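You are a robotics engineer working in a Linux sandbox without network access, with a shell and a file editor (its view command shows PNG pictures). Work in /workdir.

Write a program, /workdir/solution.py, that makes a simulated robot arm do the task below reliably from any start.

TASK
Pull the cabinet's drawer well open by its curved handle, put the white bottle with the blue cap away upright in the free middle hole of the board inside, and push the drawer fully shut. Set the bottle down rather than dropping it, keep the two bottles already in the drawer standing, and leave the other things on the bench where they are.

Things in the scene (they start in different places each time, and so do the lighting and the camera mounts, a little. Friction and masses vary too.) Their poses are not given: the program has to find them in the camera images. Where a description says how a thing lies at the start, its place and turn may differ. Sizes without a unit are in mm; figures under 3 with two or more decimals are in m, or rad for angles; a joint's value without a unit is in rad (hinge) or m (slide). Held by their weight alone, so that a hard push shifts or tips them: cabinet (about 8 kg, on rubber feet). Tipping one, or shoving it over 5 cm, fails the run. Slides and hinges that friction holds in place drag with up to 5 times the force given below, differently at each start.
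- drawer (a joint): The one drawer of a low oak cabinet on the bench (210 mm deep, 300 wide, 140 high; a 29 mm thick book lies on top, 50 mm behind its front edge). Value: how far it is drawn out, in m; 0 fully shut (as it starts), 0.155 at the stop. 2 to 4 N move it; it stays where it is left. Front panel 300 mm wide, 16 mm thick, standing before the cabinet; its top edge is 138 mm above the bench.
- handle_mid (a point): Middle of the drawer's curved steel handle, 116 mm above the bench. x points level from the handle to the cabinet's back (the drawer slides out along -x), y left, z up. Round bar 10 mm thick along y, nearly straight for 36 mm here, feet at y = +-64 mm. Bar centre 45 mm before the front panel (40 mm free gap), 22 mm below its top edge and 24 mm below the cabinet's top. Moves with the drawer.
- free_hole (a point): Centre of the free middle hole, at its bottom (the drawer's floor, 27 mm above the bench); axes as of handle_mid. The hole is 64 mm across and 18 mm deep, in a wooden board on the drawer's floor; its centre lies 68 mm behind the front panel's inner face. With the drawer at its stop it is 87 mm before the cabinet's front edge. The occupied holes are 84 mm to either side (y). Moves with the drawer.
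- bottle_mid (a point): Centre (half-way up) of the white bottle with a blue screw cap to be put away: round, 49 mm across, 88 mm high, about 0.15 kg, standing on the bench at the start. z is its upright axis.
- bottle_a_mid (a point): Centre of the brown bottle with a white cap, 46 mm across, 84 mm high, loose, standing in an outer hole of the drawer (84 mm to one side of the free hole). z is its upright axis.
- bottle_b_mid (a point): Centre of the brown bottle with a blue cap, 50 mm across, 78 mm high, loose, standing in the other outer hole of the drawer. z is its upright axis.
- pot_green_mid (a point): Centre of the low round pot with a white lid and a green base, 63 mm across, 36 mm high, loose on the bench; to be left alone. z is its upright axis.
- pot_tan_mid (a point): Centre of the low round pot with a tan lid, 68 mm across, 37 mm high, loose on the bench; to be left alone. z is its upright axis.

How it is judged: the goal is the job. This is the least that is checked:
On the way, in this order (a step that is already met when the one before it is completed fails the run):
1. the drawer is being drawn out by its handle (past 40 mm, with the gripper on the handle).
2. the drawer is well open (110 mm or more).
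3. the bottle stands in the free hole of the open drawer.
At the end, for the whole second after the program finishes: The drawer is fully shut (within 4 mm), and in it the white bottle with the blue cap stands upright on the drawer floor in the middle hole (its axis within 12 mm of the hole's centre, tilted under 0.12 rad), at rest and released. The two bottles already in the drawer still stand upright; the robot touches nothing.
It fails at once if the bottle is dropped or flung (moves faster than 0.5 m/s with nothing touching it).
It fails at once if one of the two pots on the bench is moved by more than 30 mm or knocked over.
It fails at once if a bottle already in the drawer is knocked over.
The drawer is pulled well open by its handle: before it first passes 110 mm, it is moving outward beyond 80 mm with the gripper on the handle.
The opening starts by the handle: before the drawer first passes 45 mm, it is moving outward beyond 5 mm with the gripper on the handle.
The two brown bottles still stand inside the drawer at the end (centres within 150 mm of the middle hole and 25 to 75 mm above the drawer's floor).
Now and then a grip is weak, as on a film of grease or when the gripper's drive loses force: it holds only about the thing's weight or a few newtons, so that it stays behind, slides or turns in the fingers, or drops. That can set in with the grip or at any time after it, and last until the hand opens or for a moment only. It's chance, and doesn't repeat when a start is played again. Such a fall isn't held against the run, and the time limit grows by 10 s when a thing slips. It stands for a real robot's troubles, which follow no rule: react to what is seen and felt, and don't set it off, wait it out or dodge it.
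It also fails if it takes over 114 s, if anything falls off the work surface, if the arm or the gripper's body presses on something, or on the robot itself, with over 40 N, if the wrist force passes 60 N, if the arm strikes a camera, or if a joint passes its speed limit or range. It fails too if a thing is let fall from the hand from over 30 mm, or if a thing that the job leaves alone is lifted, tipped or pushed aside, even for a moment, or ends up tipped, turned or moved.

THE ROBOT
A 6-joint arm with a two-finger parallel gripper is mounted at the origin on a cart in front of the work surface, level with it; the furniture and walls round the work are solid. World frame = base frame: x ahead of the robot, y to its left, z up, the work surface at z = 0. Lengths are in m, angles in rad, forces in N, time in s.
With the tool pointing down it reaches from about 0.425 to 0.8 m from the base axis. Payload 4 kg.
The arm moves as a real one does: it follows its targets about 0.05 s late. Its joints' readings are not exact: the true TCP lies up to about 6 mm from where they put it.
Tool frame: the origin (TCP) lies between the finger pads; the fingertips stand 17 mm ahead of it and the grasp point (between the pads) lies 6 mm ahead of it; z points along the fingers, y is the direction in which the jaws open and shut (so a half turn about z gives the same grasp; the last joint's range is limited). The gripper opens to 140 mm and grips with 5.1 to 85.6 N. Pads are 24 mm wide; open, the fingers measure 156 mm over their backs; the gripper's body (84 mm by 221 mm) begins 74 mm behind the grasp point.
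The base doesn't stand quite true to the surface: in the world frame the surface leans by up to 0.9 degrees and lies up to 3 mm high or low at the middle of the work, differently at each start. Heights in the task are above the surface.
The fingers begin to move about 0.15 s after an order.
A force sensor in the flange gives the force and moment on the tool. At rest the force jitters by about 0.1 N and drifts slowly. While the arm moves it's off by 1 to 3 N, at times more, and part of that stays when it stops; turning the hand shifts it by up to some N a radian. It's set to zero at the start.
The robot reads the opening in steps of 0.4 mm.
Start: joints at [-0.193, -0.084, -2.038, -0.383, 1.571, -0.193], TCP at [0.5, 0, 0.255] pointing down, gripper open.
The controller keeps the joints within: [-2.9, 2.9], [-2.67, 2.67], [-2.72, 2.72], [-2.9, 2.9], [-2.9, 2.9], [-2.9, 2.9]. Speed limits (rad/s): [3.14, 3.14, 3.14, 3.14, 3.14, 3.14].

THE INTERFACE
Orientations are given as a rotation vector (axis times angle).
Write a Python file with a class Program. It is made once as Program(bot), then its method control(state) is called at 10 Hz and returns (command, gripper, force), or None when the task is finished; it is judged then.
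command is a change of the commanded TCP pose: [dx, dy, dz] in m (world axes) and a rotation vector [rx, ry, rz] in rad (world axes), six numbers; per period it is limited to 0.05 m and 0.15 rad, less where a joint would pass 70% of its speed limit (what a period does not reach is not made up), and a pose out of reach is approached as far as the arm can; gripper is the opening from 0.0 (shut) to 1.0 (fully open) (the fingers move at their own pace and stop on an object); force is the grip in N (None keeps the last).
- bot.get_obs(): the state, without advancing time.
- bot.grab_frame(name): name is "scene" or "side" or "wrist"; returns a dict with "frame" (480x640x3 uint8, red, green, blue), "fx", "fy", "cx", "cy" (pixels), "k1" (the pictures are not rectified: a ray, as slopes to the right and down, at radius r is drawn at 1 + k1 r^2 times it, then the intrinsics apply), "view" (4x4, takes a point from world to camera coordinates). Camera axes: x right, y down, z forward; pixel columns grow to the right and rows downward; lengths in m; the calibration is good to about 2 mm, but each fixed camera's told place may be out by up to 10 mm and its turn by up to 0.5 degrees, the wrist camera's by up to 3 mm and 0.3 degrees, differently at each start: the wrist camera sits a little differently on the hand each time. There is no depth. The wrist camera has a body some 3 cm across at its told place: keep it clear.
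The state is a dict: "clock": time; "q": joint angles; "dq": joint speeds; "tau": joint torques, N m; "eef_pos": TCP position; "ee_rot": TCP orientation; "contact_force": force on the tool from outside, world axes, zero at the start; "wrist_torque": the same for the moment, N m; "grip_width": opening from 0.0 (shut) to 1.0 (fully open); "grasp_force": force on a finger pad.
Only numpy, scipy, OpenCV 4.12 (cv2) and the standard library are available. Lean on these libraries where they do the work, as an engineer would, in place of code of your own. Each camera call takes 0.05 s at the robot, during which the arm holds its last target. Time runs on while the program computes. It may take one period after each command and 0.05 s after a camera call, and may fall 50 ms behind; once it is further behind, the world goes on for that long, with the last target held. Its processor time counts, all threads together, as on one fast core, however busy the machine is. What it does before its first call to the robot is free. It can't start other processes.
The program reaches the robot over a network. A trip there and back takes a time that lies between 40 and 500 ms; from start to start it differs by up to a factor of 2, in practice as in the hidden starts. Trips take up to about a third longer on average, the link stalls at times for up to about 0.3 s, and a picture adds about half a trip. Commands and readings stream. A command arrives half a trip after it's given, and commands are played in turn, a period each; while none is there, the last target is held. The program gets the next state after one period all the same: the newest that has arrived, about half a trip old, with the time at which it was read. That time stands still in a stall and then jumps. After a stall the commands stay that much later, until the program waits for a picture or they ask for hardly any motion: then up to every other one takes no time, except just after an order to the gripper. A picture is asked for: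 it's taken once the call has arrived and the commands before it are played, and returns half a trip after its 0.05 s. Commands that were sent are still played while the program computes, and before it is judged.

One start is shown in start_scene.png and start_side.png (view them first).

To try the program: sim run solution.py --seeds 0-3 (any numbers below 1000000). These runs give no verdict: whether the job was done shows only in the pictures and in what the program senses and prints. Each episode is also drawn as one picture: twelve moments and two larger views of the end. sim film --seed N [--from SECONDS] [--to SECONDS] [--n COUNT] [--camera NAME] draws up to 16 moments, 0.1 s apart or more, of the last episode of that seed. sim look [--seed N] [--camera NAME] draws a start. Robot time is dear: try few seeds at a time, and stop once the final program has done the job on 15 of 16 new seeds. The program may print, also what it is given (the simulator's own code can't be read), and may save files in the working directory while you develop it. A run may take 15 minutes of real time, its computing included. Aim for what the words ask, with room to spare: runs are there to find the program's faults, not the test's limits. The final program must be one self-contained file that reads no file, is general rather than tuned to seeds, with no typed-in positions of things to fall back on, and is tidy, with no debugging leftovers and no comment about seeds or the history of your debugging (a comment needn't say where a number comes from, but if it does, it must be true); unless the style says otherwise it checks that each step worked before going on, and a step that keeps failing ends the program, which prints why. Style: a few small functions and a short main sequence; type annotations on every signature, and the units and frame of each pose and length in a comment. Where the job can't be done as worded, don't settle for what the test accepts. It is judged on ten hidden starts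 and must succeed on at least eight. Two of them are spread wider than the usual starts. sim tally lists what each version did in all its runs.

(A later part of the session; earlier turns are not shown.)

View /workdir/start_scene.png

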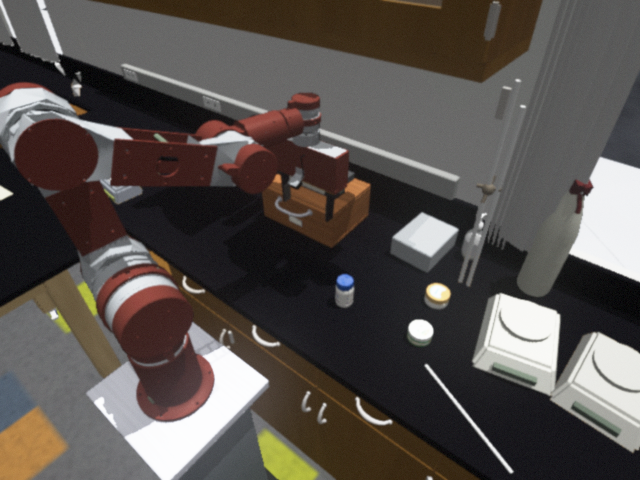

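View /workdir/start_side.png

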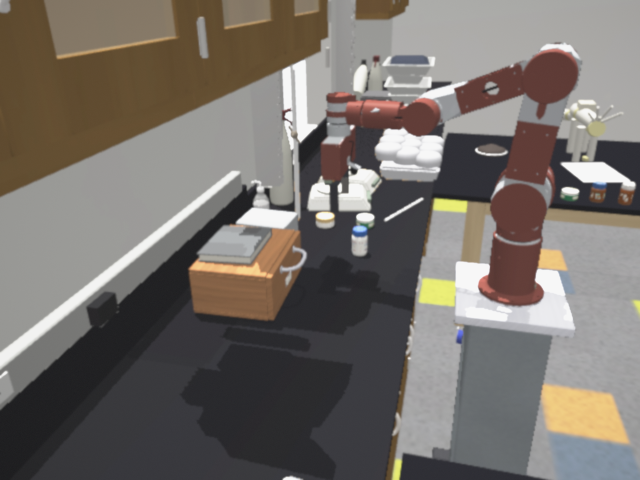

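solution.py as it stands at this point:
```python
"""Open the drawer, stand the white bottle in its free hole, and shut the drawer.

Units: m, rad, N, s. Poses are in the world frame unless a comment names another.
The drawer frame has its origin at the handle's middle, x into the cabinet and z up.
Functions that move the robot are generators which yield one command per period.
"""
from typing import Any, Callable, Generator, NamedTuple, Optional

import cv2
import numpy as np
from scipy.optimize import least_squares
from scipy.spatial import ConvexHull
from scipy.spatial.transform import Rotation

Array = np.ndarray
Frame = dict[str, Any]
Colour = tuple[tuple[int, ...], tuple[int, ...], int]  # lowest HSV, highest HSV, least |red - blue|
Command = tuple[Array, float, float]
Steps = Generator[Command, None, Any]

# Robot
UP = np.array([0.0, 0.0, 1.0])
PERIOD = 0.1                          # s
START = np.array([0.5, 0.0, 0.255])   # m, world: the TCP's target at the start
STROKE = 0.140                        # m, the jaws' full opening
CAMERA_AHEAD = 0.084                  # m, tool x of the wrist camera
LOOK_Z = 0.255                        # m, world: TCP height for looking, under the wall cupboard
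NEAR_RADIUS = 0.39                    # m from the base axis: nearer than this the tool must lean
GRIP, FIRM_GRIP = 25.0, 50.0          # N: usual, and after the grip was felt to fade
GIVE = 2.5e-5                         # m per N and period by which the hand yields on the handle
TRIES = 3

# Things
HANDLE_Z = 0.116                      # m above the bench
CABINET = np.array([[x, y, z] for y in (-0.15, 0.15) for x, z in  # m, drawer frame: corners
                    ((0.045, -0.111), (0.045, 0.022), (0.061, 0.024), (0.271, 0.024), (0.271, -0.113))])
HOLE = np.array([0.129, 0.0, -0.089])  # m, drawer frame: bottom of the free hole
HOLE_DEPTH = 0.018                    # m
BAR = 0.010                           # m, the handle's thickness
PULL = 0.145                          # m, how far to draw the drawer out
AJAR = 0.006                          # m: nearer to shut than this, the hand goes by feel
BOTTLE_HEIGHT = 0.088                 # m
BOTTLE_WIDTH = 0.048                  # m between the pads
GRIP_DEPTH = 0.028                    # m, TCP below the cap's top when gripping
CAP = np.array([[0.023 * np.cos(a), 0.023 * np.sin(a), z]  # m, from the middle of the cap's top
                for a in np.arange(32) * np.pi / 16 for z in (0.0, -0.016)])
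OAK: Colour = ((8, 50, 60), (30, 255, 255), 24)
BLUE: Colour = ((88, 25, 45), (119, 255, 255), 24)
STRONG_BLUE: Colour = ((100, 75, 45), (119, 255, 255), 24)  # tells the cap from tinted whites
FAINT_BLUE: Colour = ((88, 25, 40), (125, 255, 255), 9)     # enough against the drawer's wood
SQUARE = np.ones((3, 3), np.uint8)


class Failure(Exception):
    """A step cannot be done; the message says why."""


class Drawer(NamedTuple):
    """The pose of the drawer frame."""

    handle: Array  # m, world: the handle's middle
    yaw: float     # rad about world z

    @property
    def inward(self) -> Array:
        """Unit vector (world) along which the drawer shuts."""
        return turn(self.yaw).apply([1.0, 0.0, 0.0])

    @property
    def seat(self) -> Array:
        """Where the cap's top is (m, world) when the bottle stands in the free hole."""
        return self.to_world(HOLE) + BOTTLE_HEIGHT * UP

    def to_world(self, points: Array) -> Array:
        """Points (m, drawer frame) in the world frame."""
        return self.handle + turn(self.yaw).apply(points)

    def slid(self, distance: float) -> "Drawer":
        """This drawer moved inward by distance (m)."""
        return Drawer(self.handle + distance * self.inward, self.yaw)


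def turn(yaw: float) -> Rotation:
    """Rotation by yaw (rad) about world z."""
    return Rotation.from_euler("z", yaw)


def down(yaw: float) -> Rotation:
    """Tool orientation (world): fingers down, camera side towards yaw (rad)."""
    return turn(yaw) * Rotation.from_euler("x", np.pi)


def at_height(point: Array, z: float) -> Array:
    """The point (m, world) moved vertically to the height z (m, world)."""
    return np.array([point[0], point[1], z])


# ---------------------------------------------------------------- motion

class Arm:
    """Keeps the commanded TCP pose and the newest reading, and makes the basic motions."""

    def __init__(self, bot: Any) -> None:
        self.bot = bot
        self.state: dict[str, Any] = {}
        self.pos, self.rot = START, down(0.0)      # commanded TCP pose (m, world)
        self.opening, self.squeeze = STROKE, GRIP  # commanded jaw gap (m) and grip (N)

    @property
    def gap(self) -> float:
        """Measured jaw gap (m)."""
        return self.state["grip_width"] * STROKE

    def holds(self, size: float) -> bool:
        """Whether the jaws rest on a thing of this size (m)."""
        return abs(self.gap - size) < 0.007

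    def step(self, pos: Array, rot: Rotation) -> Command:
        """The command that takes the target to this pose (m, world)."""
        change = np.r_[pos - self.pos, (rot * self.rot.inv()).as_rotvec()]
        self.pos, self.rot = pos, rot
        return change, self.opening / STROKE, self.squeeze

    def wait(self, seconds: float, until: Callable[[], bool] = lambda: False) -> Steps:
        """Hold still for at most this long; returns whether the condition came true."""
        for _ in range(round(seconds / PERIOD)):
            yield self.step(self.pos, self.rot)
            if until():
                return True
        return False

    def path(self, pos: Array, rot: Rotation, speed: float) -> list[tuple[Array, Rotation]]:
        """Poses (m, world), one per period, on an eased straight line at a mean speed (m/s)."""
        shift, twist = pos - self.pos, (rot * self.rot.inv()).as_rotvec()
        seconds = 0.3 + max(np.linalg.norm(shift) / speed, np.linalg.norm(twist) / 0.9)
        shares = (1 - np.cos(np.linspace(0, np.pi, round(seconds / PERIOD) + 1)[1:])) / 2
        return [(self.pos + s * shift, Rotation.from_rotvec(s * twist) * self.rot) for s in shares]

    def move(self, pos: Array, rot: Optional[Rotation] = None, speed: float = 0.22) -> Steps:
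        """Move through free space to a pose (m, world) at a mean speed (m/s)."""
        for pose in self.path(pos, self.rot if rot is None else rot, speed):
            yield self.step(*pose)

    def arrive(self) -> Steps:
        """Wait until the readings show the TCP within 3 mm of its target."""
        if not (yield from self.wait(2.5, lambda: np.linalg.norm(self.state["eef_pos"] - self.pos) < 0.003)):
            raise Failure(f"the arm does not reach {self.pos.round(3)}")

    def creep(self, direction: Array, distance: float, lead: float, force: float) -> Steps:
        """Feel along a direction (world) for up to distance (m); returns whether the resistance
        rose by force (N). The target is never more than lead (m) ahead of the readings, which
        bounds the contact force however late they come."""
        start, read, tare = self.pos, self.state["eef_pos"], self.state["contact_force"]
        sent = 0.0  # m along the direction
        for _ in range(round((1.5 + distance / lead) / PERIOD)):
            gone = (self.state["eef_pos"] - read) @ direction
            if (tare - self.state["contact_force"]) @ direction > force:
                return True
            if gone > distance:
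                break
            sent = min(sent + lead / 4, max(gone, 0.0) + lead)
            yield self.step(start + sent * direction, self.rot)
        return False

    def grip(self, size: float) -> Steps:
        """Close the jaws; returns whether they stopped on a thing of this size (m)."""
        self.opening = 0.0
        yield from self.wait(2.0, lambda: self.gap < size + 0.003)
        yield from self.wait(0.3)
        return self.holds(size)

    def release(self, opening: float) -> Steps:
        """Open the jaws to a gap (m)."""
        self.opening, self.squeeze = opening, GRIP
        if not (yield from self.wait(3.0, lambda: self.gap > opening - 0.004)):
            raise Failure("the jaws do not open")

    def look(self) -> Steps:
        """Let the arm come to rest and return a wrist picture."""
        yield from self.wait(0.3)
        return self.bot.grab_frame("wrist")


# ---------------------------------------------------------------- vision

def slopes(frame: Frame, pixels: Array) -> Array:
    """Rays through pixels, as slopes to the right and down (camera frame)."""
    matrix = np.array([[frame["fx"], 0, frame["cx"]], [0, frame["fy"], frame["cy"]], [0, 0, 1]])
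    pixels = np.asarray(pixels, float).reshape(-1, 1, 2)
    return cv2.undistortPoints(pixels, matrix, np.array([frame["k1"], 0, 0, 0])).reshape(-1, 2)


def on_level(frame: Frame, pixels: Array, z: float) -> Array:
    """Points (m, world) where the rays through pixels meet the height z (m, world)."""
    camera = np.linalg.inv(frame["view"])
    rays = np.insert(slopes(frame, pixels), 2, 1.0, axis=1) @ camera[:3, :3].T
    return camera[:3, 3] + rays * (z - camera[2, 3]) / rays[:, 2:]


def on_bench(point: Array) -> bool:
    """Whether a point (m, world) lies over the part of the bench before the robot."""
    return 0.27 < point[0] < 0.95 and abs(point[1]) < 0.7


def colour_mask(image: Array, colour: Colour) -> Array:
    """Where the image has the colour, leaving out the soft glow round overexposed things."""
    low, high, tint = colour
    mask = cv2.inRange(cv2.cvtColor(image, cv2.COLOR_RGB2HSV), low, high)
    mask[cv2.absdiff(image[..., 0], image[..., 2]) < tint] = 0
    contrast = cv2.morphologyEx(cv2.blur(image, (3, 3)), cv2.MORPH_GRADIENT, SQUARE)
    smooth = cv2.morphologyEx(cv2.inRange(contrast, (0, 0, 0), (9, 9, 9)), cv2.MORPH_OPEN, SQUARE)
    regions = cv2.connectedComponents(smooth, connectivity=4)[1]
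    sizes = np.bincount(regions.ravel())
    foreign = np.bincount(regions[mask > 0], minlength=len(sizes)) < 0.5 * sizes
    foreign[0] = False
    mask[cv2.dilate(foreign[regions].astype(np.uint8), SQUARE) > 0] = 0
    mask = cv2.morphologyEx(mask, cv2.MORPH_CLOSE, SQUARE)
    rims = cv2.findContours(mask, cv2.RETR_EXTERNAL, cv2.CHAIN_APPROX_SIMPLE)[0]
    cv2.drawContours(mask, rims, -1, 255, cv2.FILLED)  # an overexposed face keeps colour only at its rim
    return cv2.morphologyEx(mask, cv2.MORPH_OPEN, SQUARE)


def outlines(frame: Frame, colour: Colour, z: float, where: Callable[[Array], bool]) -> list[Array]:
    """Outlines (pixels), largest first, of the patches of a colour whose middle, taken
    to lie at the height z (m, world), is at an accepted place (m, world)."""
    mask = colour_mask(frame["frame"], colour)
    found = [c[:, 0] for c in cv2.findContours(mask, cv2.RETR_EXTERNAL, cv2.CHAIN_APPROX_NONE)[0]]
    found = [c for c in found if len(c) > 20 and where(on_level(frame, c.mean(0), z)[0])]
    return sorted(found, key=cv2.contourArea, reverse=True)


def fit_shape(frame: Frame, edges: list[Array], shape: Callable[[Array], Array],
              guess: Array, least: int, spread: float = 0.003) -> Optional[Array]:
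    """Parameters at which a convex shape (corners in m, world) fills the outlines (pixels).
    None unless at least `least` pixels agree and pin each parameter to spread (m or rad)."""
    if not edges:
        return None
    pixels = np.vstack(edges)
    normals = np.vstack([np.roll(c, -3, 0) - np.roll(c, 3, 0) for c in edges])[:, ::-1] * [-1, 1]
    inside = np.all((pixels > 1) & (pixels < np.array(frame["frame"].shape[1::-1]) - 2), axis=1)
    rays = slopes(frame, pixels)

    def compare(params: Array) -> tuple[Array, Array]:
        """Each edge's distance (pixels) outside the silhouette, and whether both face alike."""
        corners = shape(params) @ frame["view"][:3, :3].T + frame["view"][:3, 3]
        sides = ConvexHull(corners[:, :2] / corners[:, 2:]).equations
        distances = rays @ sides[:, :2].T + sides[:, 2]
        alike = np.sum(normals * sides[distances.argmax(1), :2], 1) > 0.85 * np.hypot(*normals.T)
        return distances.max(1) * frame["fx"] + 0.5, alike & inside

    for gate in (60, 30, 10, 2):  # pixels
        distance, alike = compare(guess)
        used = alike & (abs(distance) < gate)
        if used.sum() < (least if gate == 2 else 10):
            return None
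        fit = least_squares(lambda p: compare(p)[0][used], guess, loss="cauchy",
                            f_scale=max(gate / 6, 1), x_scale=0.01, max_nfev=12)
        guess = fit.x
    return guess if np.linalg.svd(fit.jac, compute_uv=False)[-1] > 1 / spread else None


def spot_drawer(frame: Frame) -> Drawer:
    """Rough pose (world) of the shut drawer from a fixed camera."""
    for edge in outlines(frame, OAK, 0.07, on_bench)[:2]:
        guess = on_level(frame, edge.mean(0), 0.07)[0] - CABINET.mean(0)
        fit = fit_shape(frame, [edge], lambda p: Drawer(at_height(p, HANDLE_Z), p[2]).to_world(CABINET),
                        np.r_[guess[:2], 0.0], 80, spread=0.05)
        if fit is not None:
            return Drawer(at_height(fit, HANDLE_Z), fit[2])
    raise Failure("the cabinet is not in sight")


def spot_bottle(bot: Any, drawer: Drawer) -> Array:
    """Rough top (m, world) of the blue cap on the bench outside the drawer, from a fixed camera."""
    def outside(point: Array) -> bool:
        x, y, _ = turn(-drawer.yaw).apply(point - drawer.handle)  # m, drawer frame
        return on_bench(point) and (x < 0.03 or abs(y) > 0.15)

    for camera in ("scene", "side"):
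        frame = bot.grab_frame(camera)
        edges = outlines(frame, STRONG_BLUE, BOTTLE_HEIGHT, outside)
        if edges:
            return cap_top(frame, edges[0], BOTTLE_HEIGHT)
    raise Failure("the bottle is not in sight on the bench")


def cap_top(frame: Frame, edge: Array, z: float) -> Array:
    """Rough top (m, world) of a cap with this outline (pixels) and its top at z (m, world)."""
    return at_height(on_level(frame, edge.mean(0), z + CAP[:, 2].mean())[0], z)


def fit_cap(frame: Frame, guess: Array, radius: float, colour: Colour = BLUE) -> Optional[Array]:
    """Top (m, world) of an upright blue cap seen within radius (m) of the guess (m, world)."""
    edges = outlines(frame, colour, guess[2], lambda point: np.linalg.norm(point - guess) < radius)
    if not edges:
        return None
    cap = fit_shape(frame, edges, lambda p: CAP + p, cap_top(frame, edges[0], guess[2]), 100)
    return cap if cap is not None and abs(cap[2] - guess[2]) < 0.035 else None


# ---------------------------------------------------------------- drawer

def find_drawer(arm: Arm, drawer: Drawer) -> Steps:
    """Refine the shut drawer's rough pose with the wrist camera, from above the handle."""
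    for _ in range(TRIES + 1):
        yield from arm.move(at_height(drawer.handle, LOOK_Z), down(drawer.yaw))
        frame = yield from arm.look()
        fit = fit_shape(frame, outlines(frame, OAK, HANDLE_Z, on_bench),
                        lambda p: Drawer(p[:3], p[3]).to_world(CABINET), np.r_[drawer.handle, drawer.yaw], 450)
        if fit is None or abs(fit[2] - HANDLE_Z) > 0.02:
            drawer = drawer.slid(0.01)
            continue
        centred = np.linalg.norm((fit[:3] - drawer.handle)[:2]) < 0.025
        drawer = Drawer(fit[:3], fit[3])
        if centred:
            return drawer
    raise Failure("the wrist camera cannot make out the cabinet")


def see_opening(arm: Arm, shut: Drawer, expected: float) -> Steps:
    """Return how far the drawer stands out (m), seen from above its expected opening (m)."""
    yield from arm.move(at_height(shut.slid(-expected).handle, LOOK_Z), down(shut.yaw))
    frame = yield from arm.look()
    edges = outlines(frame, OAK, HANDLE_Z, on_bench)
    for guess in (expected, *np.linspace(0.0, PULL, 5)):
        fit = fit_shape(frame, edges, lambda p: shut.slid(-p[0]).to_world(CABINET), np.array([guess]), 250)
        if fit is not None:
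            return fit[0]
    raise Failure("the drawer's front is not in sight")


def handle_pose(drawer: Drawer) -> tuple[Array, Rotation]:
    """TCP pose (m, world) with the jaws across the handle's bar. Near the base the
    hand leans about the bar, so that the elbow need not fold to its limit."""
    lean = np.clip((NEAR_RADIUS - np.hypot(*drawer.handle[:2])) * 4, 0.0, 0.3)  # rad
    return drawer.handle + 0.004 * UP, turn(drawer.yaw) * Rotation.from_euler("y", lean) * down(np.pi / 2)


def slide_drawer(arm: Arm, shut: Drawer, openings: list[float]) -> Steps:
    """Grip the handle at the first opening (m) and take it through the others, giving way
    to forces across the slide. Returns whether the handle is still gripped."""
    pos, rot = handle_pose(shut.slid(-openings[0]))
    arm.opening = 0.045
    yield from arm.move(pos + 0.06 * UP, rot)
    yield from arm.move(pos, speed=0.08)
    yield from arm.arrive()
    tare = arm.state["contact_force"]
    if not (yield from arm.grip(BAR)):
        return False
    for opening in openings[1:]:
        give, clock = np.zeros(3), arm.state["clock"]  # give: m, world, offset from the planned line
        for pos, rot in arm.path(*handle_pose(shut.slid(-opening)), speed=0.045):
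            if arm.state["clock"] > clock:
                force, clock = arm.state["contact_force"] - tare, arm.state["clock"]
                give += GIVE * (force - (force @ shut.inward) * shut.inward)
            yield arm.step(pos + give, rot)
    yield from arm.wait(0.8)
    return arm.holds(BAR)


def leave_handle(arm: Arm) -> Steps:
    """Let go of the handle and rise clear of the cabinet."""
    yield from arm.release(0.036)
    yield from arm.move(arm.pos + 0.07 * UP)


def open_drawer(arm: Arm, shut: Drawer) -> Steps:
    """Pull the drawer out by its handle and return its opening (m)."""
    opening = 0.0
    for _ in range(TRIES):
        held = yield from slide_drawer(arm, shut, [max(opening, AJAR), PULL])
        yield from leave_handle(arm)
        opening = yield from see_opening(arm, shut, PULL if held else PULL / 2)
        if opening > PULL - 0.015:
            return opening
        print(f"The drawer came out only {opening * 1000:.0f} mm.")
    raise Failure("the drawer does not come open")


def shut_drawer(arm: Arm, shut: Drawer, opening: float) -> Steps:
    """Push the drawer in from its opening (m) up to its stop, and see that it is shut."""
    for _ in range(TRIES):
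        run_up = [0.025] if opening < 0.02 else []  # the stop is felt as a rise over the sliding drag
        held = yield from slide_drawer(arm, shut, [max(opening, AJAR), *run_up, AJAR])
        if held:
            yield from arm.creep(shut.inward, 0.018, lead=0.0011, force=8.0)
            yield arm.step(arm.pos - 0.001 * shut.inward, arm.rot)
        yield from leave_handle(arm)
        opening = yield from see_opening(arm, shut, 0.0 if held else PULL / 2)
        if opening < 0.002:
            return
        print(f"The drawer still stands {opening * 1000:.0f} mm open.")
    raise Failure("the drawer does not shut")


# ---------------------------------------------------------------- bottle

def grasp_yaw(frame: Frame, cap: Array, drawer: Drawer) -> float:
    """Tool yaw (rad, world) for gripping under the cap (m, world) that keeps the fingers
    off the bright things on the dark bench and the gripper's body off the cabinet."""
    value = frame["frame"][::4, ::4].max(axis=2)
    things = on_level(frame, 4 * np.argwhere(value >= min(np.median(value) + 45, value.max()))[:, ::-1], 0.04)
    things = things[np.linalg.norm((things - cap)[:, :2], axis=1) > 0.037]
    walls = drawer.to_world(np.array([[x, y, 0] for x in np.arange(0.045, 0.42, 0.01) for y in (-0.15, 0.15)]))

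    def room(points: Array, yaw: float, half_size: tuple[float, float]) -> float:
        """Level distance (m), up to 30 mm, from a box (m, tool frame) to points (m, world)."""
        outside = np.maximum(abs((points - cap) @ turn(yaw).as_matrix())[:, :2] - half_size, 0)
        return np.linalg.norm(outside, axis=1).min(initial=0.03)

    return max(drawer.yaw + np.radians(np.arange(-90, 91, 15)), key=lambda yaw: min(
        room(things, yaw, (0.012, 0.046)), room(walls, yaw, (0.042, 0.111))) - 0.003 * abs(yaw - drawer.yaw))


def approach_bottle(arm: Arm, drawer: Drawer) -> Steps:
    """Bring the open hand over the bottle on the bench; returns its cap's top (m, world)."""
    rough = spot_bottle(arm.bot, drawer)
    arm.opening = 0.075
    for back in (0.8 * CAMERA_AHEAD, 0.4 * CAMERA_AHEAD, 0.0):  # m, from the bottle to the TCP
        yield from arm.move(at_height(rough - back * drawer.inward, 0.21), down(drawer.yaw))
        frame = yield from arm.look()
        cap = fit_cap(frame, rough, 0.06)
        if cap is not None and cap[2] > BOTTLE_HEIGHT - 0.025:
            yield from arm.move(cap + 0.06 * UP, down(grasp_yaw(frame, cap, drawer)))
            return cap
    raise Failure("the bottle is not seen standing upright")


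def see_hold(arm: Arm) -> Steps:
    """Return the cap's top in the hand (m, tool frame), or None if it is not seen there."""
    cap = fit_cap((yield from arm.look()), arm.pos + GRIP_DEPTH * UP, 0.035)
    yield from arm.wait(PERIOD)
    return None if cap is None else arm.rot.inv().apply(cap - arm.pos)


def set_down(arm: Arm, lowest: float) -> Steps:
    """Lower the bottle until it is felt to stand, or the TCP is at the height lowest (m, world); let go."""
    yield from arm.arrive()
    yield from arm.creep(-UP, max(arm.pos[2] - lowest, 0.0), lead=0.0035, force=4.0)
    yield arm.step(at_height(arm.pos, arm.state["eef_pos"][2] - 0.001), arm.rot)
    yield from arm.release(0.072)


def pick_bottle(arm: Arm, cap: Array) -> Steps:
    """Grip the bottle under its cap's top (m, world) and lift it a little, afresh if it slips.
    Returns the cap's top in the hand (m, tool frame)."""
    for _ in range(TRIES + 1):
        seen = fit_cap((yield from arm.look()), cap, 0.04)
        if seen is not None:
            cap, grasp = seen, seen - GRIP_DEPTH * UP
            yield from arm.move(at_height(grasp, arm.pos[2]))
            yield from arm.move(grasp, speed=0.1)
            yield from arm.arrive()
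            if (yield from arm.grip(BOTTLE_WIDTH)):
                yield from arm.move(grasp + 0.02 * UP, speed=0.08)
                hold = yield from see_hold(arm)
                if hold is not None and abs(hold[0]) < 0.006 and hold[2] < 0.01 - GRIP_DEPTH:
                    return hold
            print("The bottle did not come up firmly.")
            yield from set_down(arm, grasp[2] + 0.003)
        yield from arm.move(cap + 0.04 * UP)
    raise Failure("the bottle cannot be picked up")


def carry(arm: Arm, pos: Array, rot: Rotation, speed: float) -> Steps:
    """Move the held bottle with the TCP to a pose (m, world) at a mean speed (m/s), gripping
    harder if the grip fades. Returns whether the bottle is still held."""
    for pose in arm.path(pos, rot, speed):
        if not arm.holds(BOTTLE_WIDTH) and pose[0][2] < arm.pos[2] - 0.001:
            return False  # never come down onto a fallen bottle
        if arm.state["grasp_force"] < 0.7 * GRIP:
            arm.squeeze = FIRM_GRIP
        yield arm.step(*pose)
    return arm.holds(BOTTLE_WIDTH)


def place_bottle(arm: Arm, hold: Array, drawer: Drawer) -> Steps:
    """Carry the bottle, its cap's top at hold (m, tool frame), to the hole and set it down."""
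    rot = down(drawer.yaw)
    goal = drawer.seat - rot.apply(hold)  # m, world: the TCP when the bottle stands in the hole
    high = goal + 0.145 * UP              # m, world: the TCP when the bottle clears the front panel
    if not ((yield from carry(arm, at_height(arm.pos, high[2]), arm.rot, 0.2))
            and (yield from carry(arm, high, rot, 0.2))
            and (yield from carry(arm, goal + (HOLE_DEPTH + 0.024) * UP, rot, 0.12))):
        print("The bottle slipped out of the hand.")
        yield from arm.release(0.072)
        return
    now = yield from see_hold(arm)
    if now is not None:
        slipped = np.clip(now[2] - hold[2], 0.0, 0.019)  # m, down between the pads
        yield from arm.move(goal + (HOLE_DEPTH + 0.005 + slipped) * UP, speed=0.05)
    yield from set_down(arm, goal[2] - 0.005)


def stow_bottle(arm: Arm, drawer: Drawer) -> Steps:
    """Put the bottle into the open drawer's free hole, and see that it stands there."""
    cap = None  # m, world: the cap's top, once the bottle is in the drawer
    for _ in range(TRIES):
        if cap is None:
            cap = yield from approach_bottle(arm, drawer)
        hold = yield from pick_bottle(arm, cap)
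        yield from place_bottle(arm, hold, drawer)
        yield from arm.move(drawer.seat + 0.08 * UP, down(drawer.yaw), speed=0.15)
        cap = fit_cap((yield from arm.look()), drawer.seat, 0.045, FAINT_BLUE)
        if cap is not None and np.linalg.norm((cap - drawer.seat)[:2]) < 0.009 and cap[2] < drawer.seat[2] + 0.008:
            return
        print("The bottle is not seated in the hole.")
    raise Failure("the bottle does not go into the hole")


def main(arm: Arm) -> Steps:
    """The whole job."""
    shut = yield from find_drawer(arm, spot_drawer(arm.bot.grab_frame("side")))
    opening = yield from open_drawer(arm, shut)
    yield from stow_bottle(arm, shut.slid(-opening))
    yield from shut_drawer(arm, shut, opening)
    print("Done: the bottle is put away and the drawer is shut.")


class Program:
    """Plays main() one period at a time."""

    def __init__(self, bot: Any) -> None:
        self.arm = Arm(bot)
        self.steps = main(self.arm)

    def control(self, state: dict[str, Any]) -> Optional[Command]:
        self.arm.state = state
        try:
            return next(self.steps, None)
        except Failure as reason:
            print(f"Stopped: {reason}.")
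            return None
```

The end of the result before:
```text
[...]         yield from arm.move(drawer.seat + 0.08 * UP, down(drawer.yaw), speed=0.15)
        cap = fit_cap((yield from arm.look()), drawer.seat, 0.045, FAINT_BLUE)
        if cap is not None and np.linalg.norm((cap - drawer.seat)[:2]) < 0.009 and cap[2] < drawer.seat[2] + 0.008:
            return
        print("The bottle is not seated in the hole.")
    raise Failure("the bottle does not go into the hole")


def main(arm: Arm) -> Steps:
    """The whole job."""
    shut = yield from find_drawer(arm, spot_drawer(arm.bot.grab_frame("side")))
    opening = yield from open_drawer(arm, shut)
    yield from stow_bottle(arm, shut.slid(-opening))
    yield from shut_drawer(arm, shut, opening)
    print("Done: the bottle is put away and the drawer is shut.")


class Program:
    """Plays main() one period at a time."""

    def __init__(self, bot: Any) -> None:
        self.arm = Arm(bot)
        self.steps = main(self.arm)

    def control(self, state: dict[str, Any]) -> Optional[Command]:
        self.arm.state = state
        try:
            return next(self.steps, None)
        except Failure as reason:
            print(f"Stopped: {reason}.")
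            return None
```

```bash
cd /workdir; python3 - <<'E'
s=open('solution.py').read()
def rep(a,b):
    global s
    assert s.count(a)==1,a
    s=s.replace(a,b)
rep('''for up to distance (m); returns whether the resistance
        rose by force (N).''','''for up to distance (m), until the resistance has
        risen by force (N).''')
rep('''            if (tare - self.state["contact_force"]) @ direction > force:
                return True
            if gone > distance:
                break
''','''            if gone > distance or (tare - self.state["contact_force"]) @ direction > force:
                return
''')
rep('''self.rot)
        return False

    def grip''','''self.rot)

    def grip''')
rep('''        if not arm.holds(BOTTLE_WIDTH) and pose[0][2] < arm.pos[2] - 0.001:
            return False  # never come down onto a fallen bottle
''','''        if not arm.holds(BOTTLE_WIDTH):
            return False
''')
rep('''        yield from arm.release(0.072)
        return
''','''        yield from arm.release(0.072)
        yield from arm.move(at_height(arm.pos, high[2]))
        return
''')
s=s.replace("release(0.072)","release(BOTTLE_JAWS)").replace("arm.opening = 0.075","arm.opening = BOTTLE_JAWS")
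rep("GRIP_DEPTH = ","BOTTLE_JAWS = 0.072                   # m, an open gap that fits between the brown bottles\nGRIP_DEPTH = ")
rep("    arm.opening = 0.045\n","    arm.opening = 0.045  # m: the inner finger passes between bar and panel\n")
rep("release(0.036)\n","release(0.036)  # m\n")
rep("Refine the shut drawer's rough pose with","Refine the shut drawer's rough pose (world) with")
open('solution.py','w').write(s)
E
sim run solution.py --seeds 1000-1007 | sed 's/(forces smoothed.*limit)//' | tee f1.txt
```

```text
seed 1000: ran (58.73 s)
  peaks : {'wrist_N': 29.85, 'joint_speed': 0.4}
  printed:
    Done: the bottle is put away and the drawer is shut.
seed 1001: ran (51.81 s)
  peaks : {'wrist_N': 31.18, 'joint_speed': 0.48}
  printed:
    Done: the bottle is put away and the drawer is shut.
seed 1002: ran (54.28 s)
  peaks : {'wrist_N': 28.97, 'joint_speed': 0.4}
  printed:
    Done: the bottle is put away and the drawer is shut.
seed 1003: ran (56.53 s)
  peaks : {'wrist_N': 31.03, 'joint_speed': 0.39}
  printed:
    Done: the bottle is put away and the drawer is shut.
seed 1004: ran (60.77 s)
  peaks : {'wrist_N': 35.86, 'joint_speed': 0.39}
  printed:
    Done: the bottle is put away and the drawer is shut.
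seed 1005: ran (52.04 s)
  peaks : {'wrist_N': 30.13, 'joint_speed': 0.39}
  printed:
    Done: the bottle is put away and the drawer is shut.
seed 1006: ran (58.1 s)
  peaks : {'wrist_N': 29.47, 'joint_speed': 0.39}
  printed:
    Done: the bottle is put away and the drawer is shut.
seed 1007: ran (62.13 s)
  peaks : {'wrist_N': 23.27, 'joint_speed': 0.39}
  printed:
    The bottle did not come up firmly.
    Done: the bottle is put away and the drawer is shut.
seed 1000 drawn, picture: /workdir/pics/film_40_1000.png
seed 1001 drawn, picture: /workdir/pics/film_40_1001.png
seed 1002 drawn, picture: /workdir/pics/film_40_1002.png
seed 1003 drawn, picture: /workdir/pics/film_40_1003.png
seed 1004 drawn, picture: /workdir/pics/film_40_1004.png
seed 1005 drawn, picture: /workdir/pics/film_40_1005.png
seed 1006 drawn, picture: /workdir/pics/film_40_1006.png
seed 1007 drawn, picture: /workdir/pics/film_40_1007.png
8 run
```

```bash
cd /workdir; sim run solution.py --seeds 1008-1015 | sed 's/(forces smoothed.*limit)//' | tee f2.txt | grep -v drawn
cat > chk.py <<'E'
import re,cv2,numpy as np,subprocess
t=open('f1.txt').read()+open('f2.txt').read()
T=dict(re.findall(r'seed (\d+): \w+ \D*([\d.]+) s',t));rows=[]
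for s,p in re.findall(r'seed (\d+) drawn, picture: (\S+)',t):
    im=cv2.imread(p);e=float(T[s])
    o=subprocess.run(f'sim film --seed {s} --from {e-23:.1f} --to {e-18.5:.1f} --n 4 --camera wrist',shell=True,capture_output=True,text=True).stdout.split()[-1]
    w=cv2.imread(o);h,W=w.shape[:2]
    tiles=[w[:h//2,W//2:],w[h//2:,:W//2]] if W<2*h else [w[:,W//4:W//2],w[:,W//2:3*W//4]]
    r=np.hstack([cv2.resize(x,(320,240)) for x in [im[60:200,90:277],im[510:650,990:1177],*tiles,im[675:,:600]]])
    rows.append(cv2.putText(r,s,(5,230),0,.8,(0,255,0),2))
cv2.imwrite('c1.png',np.vstack(rows[:8]));cv2.imwrite('c2.png',np.vstack(rows[8:]))
E
python3 chk.py
```

View /workdir/c1.png

View /workdir/c2.png

```text
seed 1008: ran (54.81 s)
  peaks : {'wrist_N': 34.07, 'joint_speed': 0.42}
  printed:
    Done: the bottle is put away and the drawer is shut.
seed 1009: ran (56.99 s)
  peaks : {'wrist_N': 34.26, 'joint_speed': 0.4}
  printed:
    Done: the bottle is put away and the drawer is shut.
seed 1010: ran (56.52 s)
  peaks : {'wrist_N': 26.63, 'joint_speed': 0.41}
  printed:
    Done: the bottle is put away and the drawer is shut.
seed 1011: ran (54.85 s)
  peaks : {'wrist_N': 20.25, 'joint_speed': 0.39}
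  printed:
    Done: the bottle is put away and the drawer is shut.
seed 1012: ran (56.27 s)
  peaks : {'wrist_N': 28.26, 'joint_speed': 0.39}
  printed:
    Done: the bottle is put away and the drawer is shut.
seed 1013: ran (62.74 s)
  peaks : {'wrist_N': 26.42, 'joint_speed': 0.39}
  printed:
    Done: the bottle is put away and the drawer is shut.
seed 1014: ran (54.91 s)
  peaks : {'wrist_N': 22.24, 'joint_speed': 0.42}
  printed:
    Done: the bottle is put away and the drawer is shut.
seed 1015: ran (62.0 s)
  peaks : {'wrist_N': 30.83, 'joint_speed': 0.39}
  printed:
    The bottle did not come up firmly.
    Done: the bottle is put away and the drawer is shut.
8 run
```

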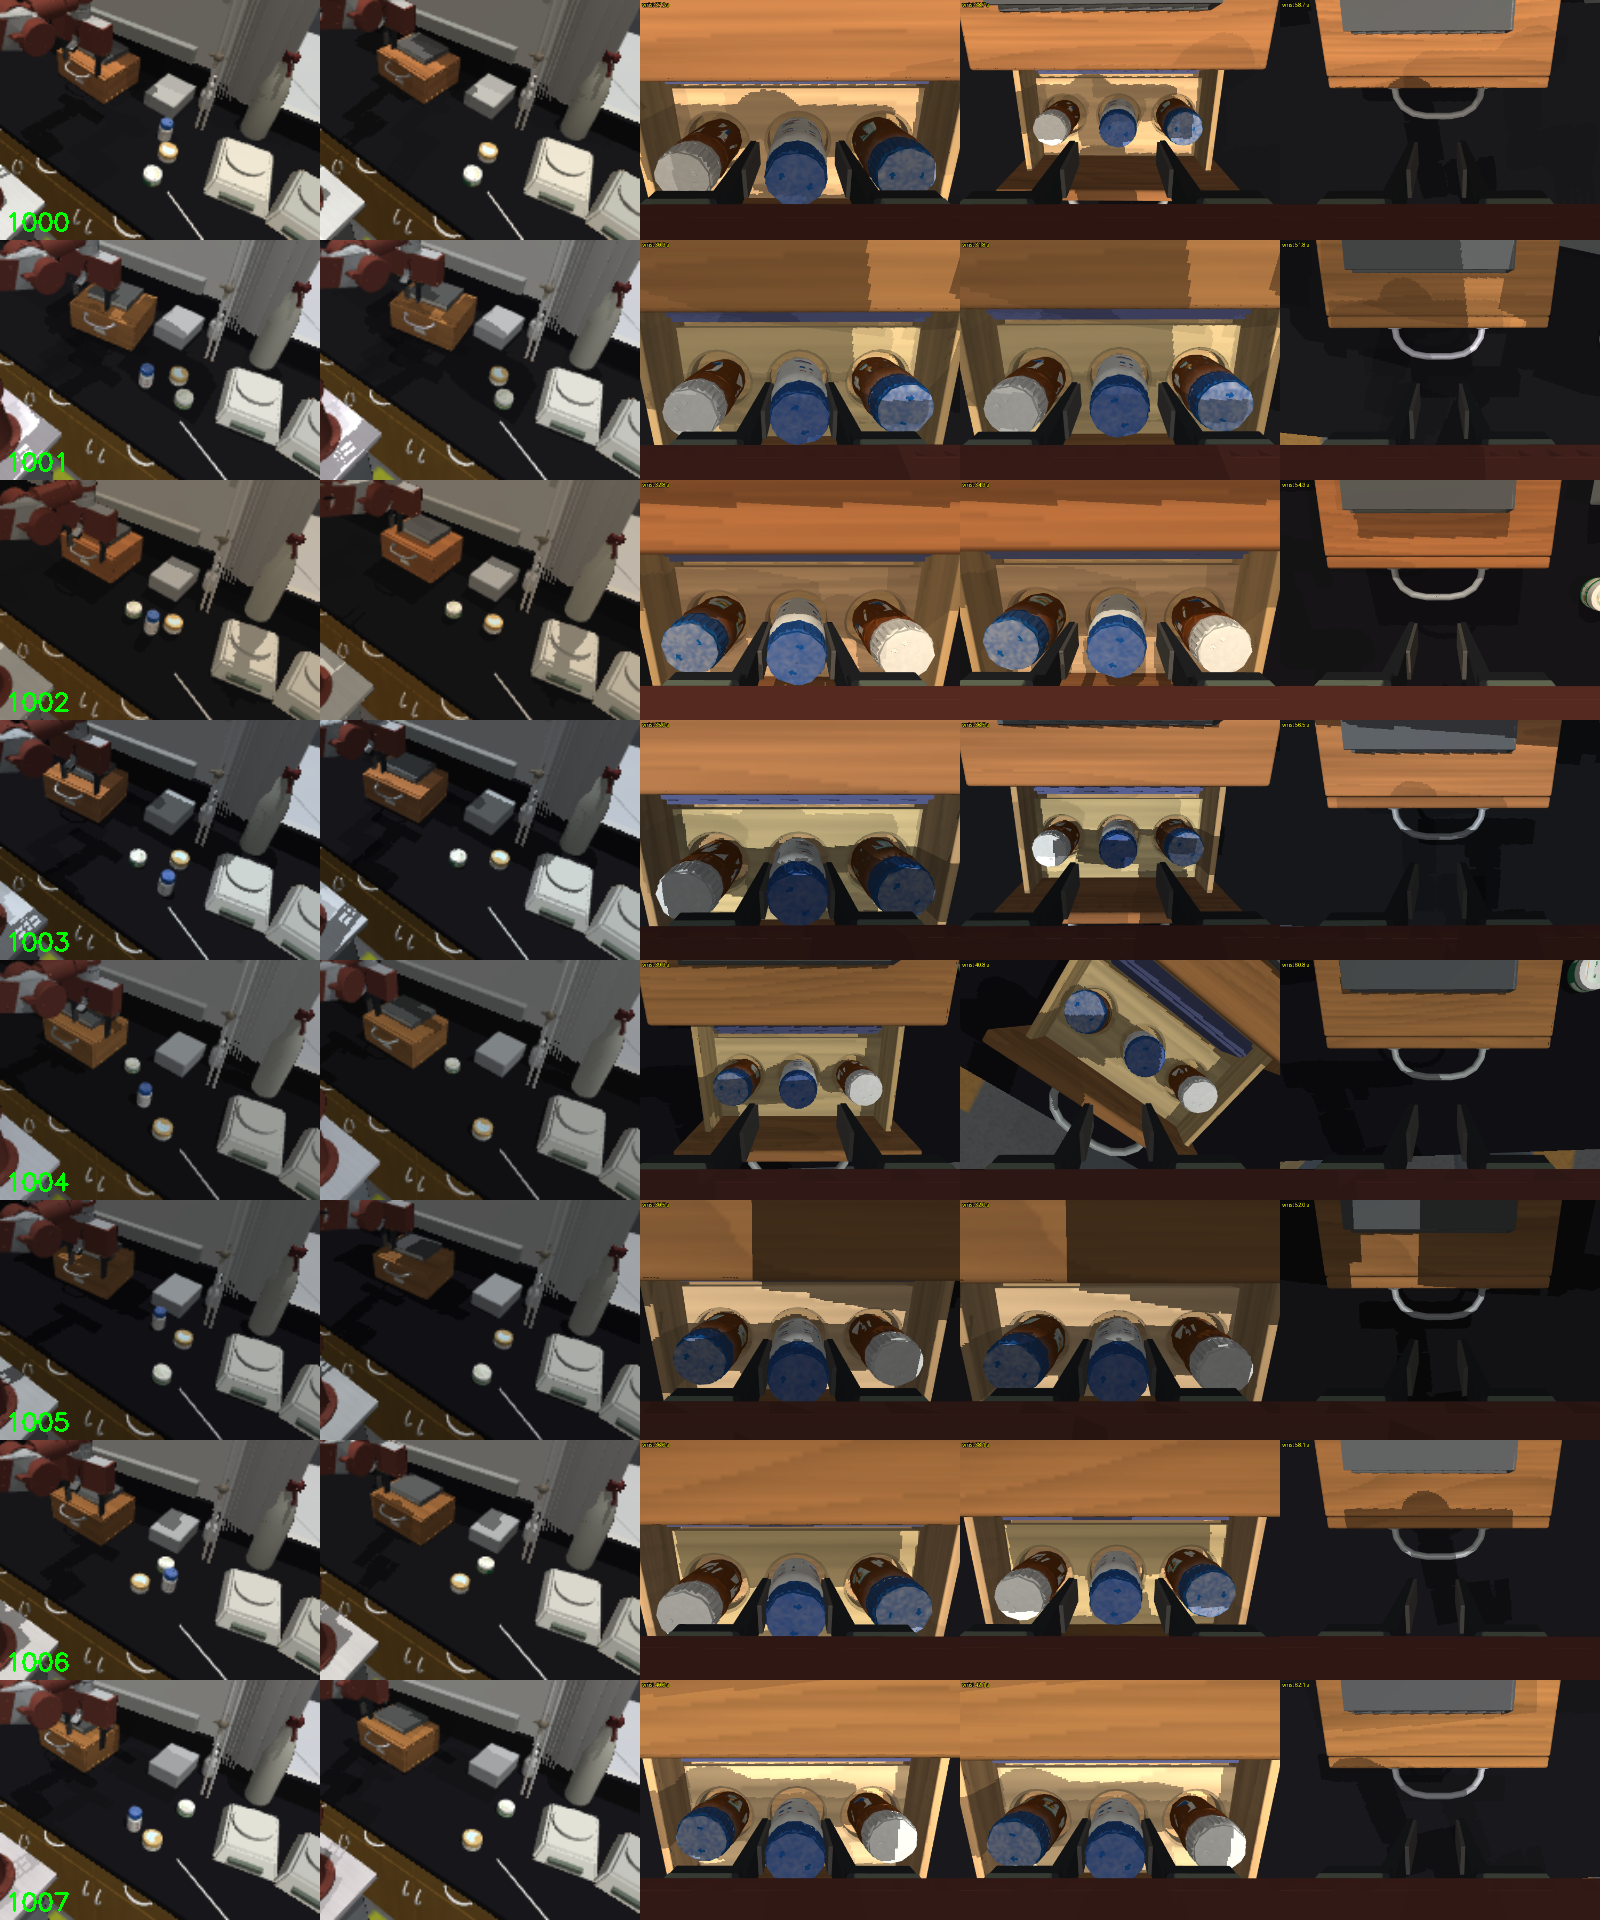

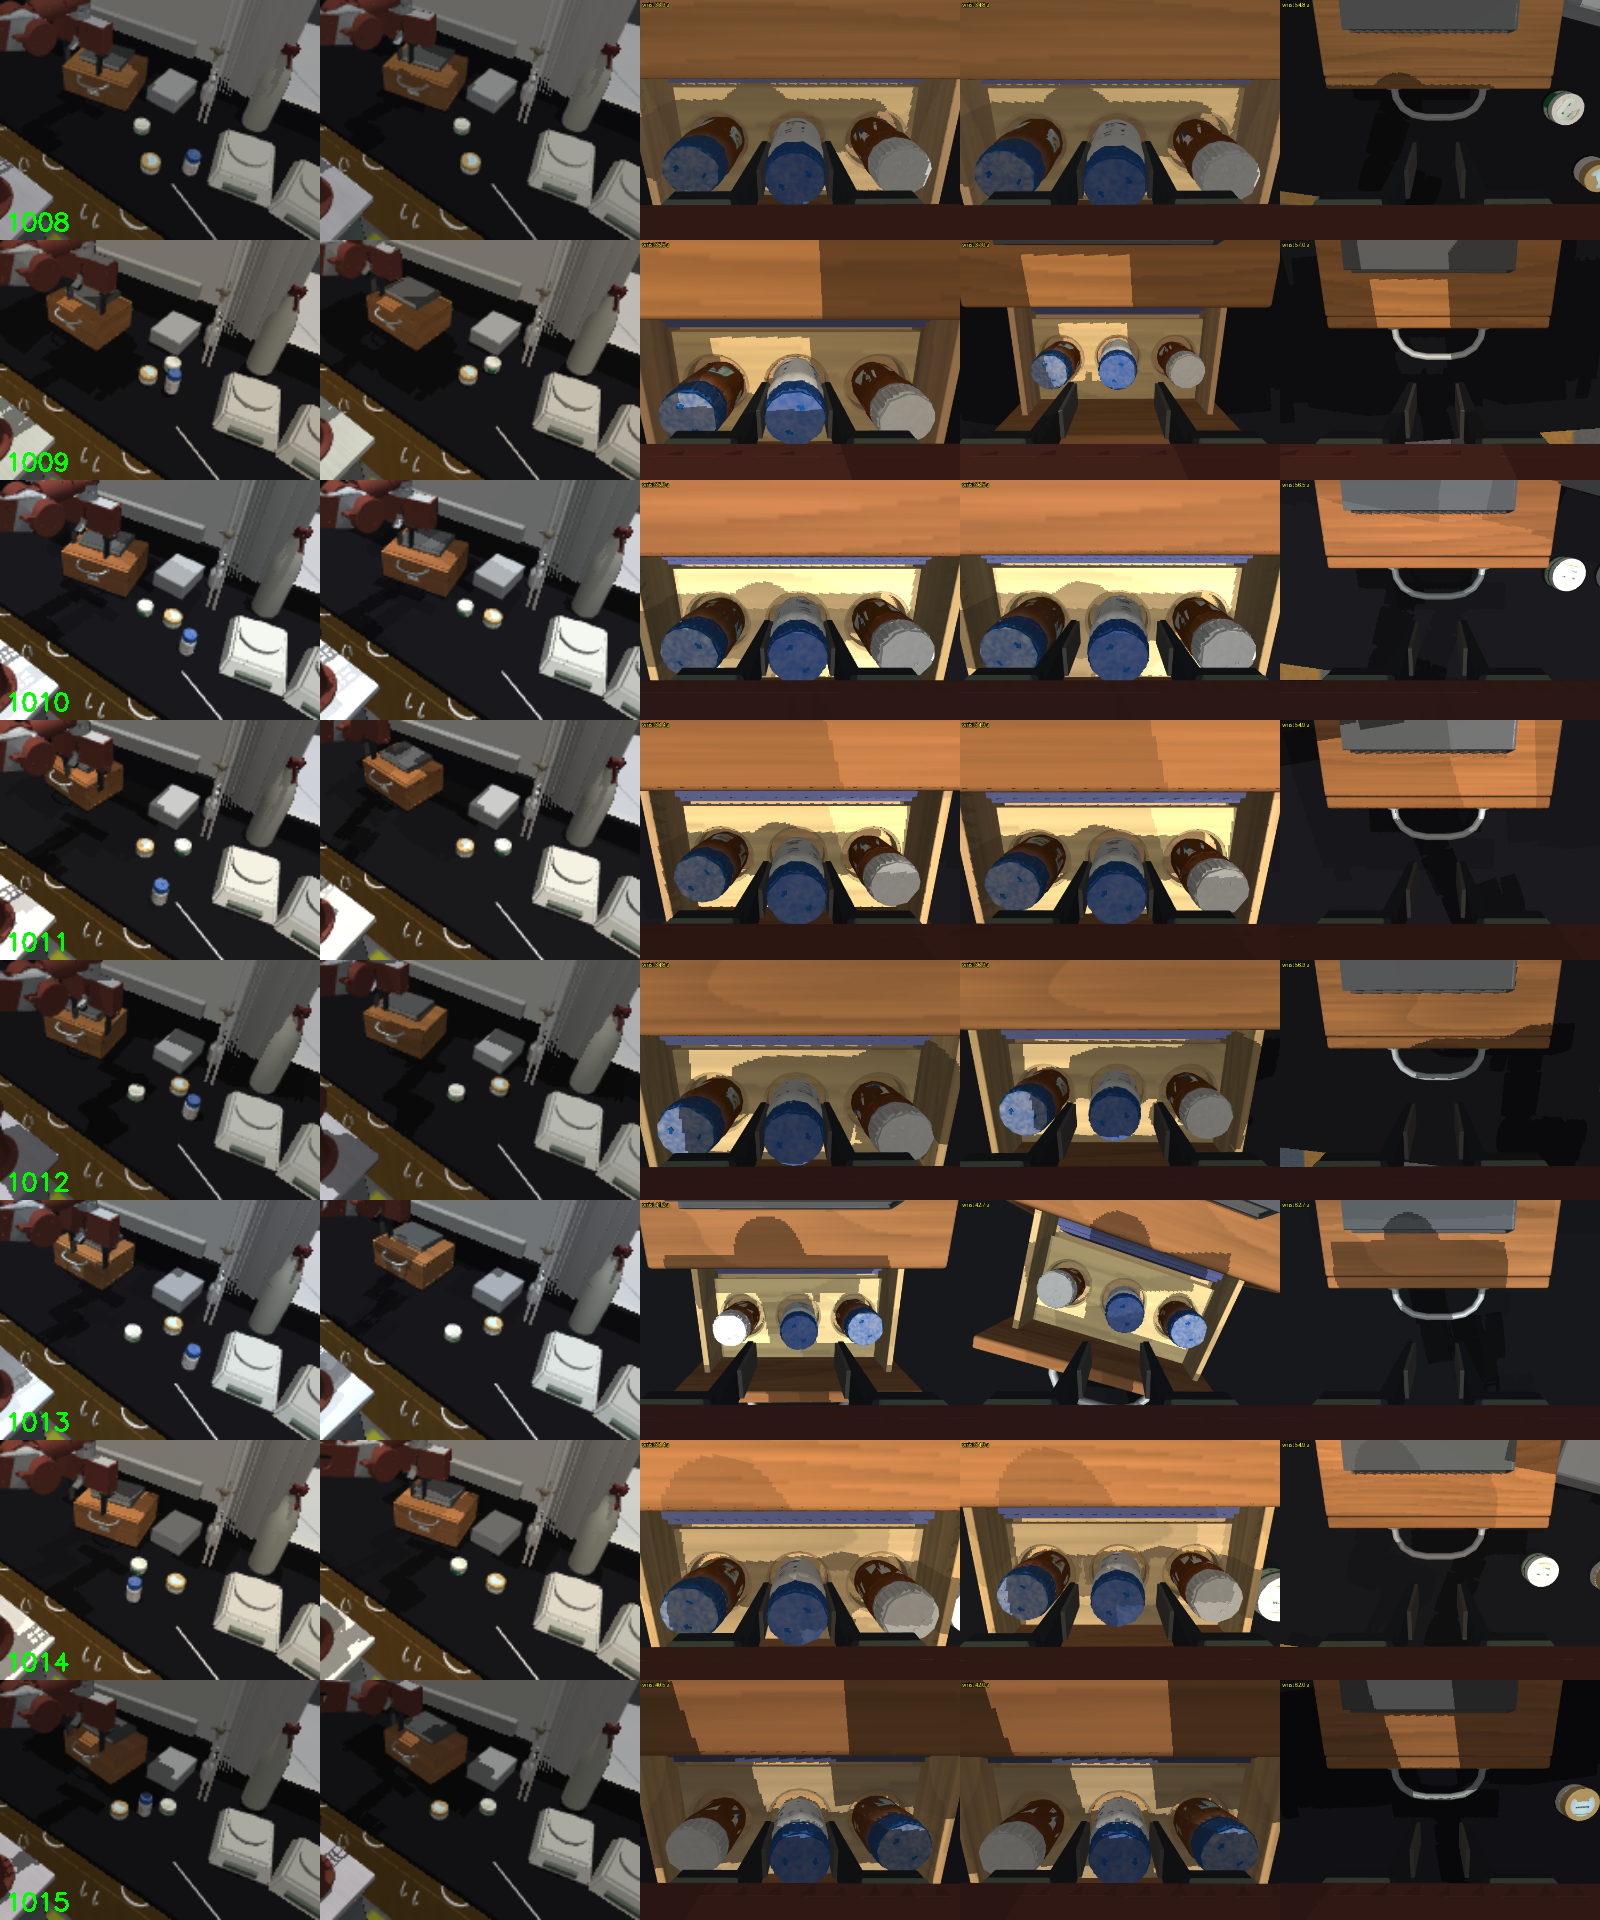

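```bash
cd /workdir; a=$(sim film --seed 1007 --from 23 --to 34 --n 12 --camera wrist | awk '{print $2}'); b=$(sim film --seed 1015 --from 23 --to 34 --n 12 --camera wrist | awk '{print $2}'); python3 -c "
import cv2,numpy as np;cv2.imwrite('m.png',np.vstack([cv2.imread('$a'),cv2.imread('$b')]))"; sim tally; grep -c -i -e dbg -e seed solution.py
```

View /workdir/m.png

```text
version 1, probe.py: 2 runs, on seeds 0-1; peak wrist force 0 N, highest fall 0 mm, largest shift of a thing to be left alone 0 mm
version 2, probe.py: 6 runs, on seeds 0-1,10-11,20,23; peak wrist force 4 N, highest fall 0 mm, largest shift of a thing to be left alone 0 mm
version 3, dev.py: 1 runs, on seeds 3; peak wrist force 60 N, highest fall 0 mm, largest shift of a thing to be left alone 0 mm
version 4, dev.py: 1 runs, on seeds 3; peak wrist force 54 N, highest fall 0 mm, largest shift of a thing to be left alone 0 mm
version 5, dev.py: 4 runs, on seeds 1,3,10-11; peak wrist force 28 N, highest fall 0 mm, largest shift of a thing to be left alone 0 mm
version 6, dev.py: 6 runs, on seeds 4-5,10-11,20,23; peak wrist force 33 N, highest fall 0 mm, largest shift of a thing to be left alone 0 mm
version 7, dev.py: 10 runs, on seeds 30-39; peak wrist force 33 N, highest fall 0 mm, largest shift of a thing to be left alone 0 mm
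version 8, devi.py: 1 runs, on seeds 40; peak wrist force 28 N, highest fall 7 mm, largest shift of a thing to be left alone 0 mm
version 9, devi.py: 1 runs, on seeds 41; peak wrist force 20 N, highest fall 0 mm, largest shift of a thing to be left alone 0 mm
version 10, solution.py as it stands: 16 runs, on seeds 1000-1015; peak wrist force 36 N, highest fall 0 mm, largest shift of a thing to be left alone 0 mm
0
```

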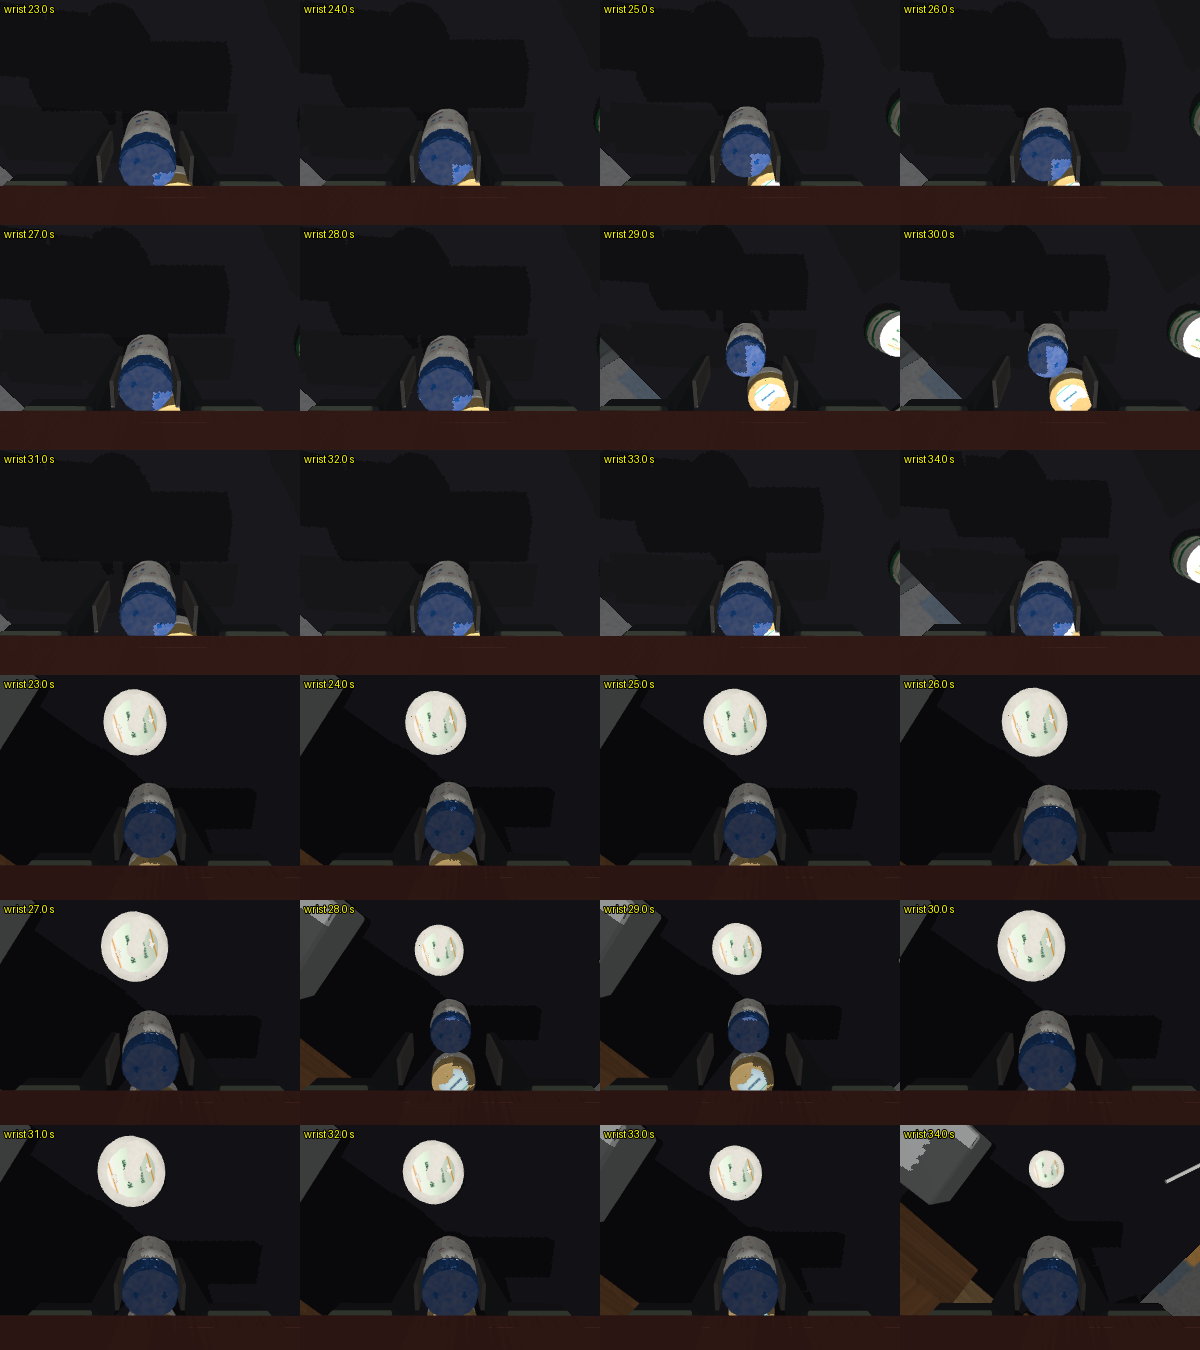

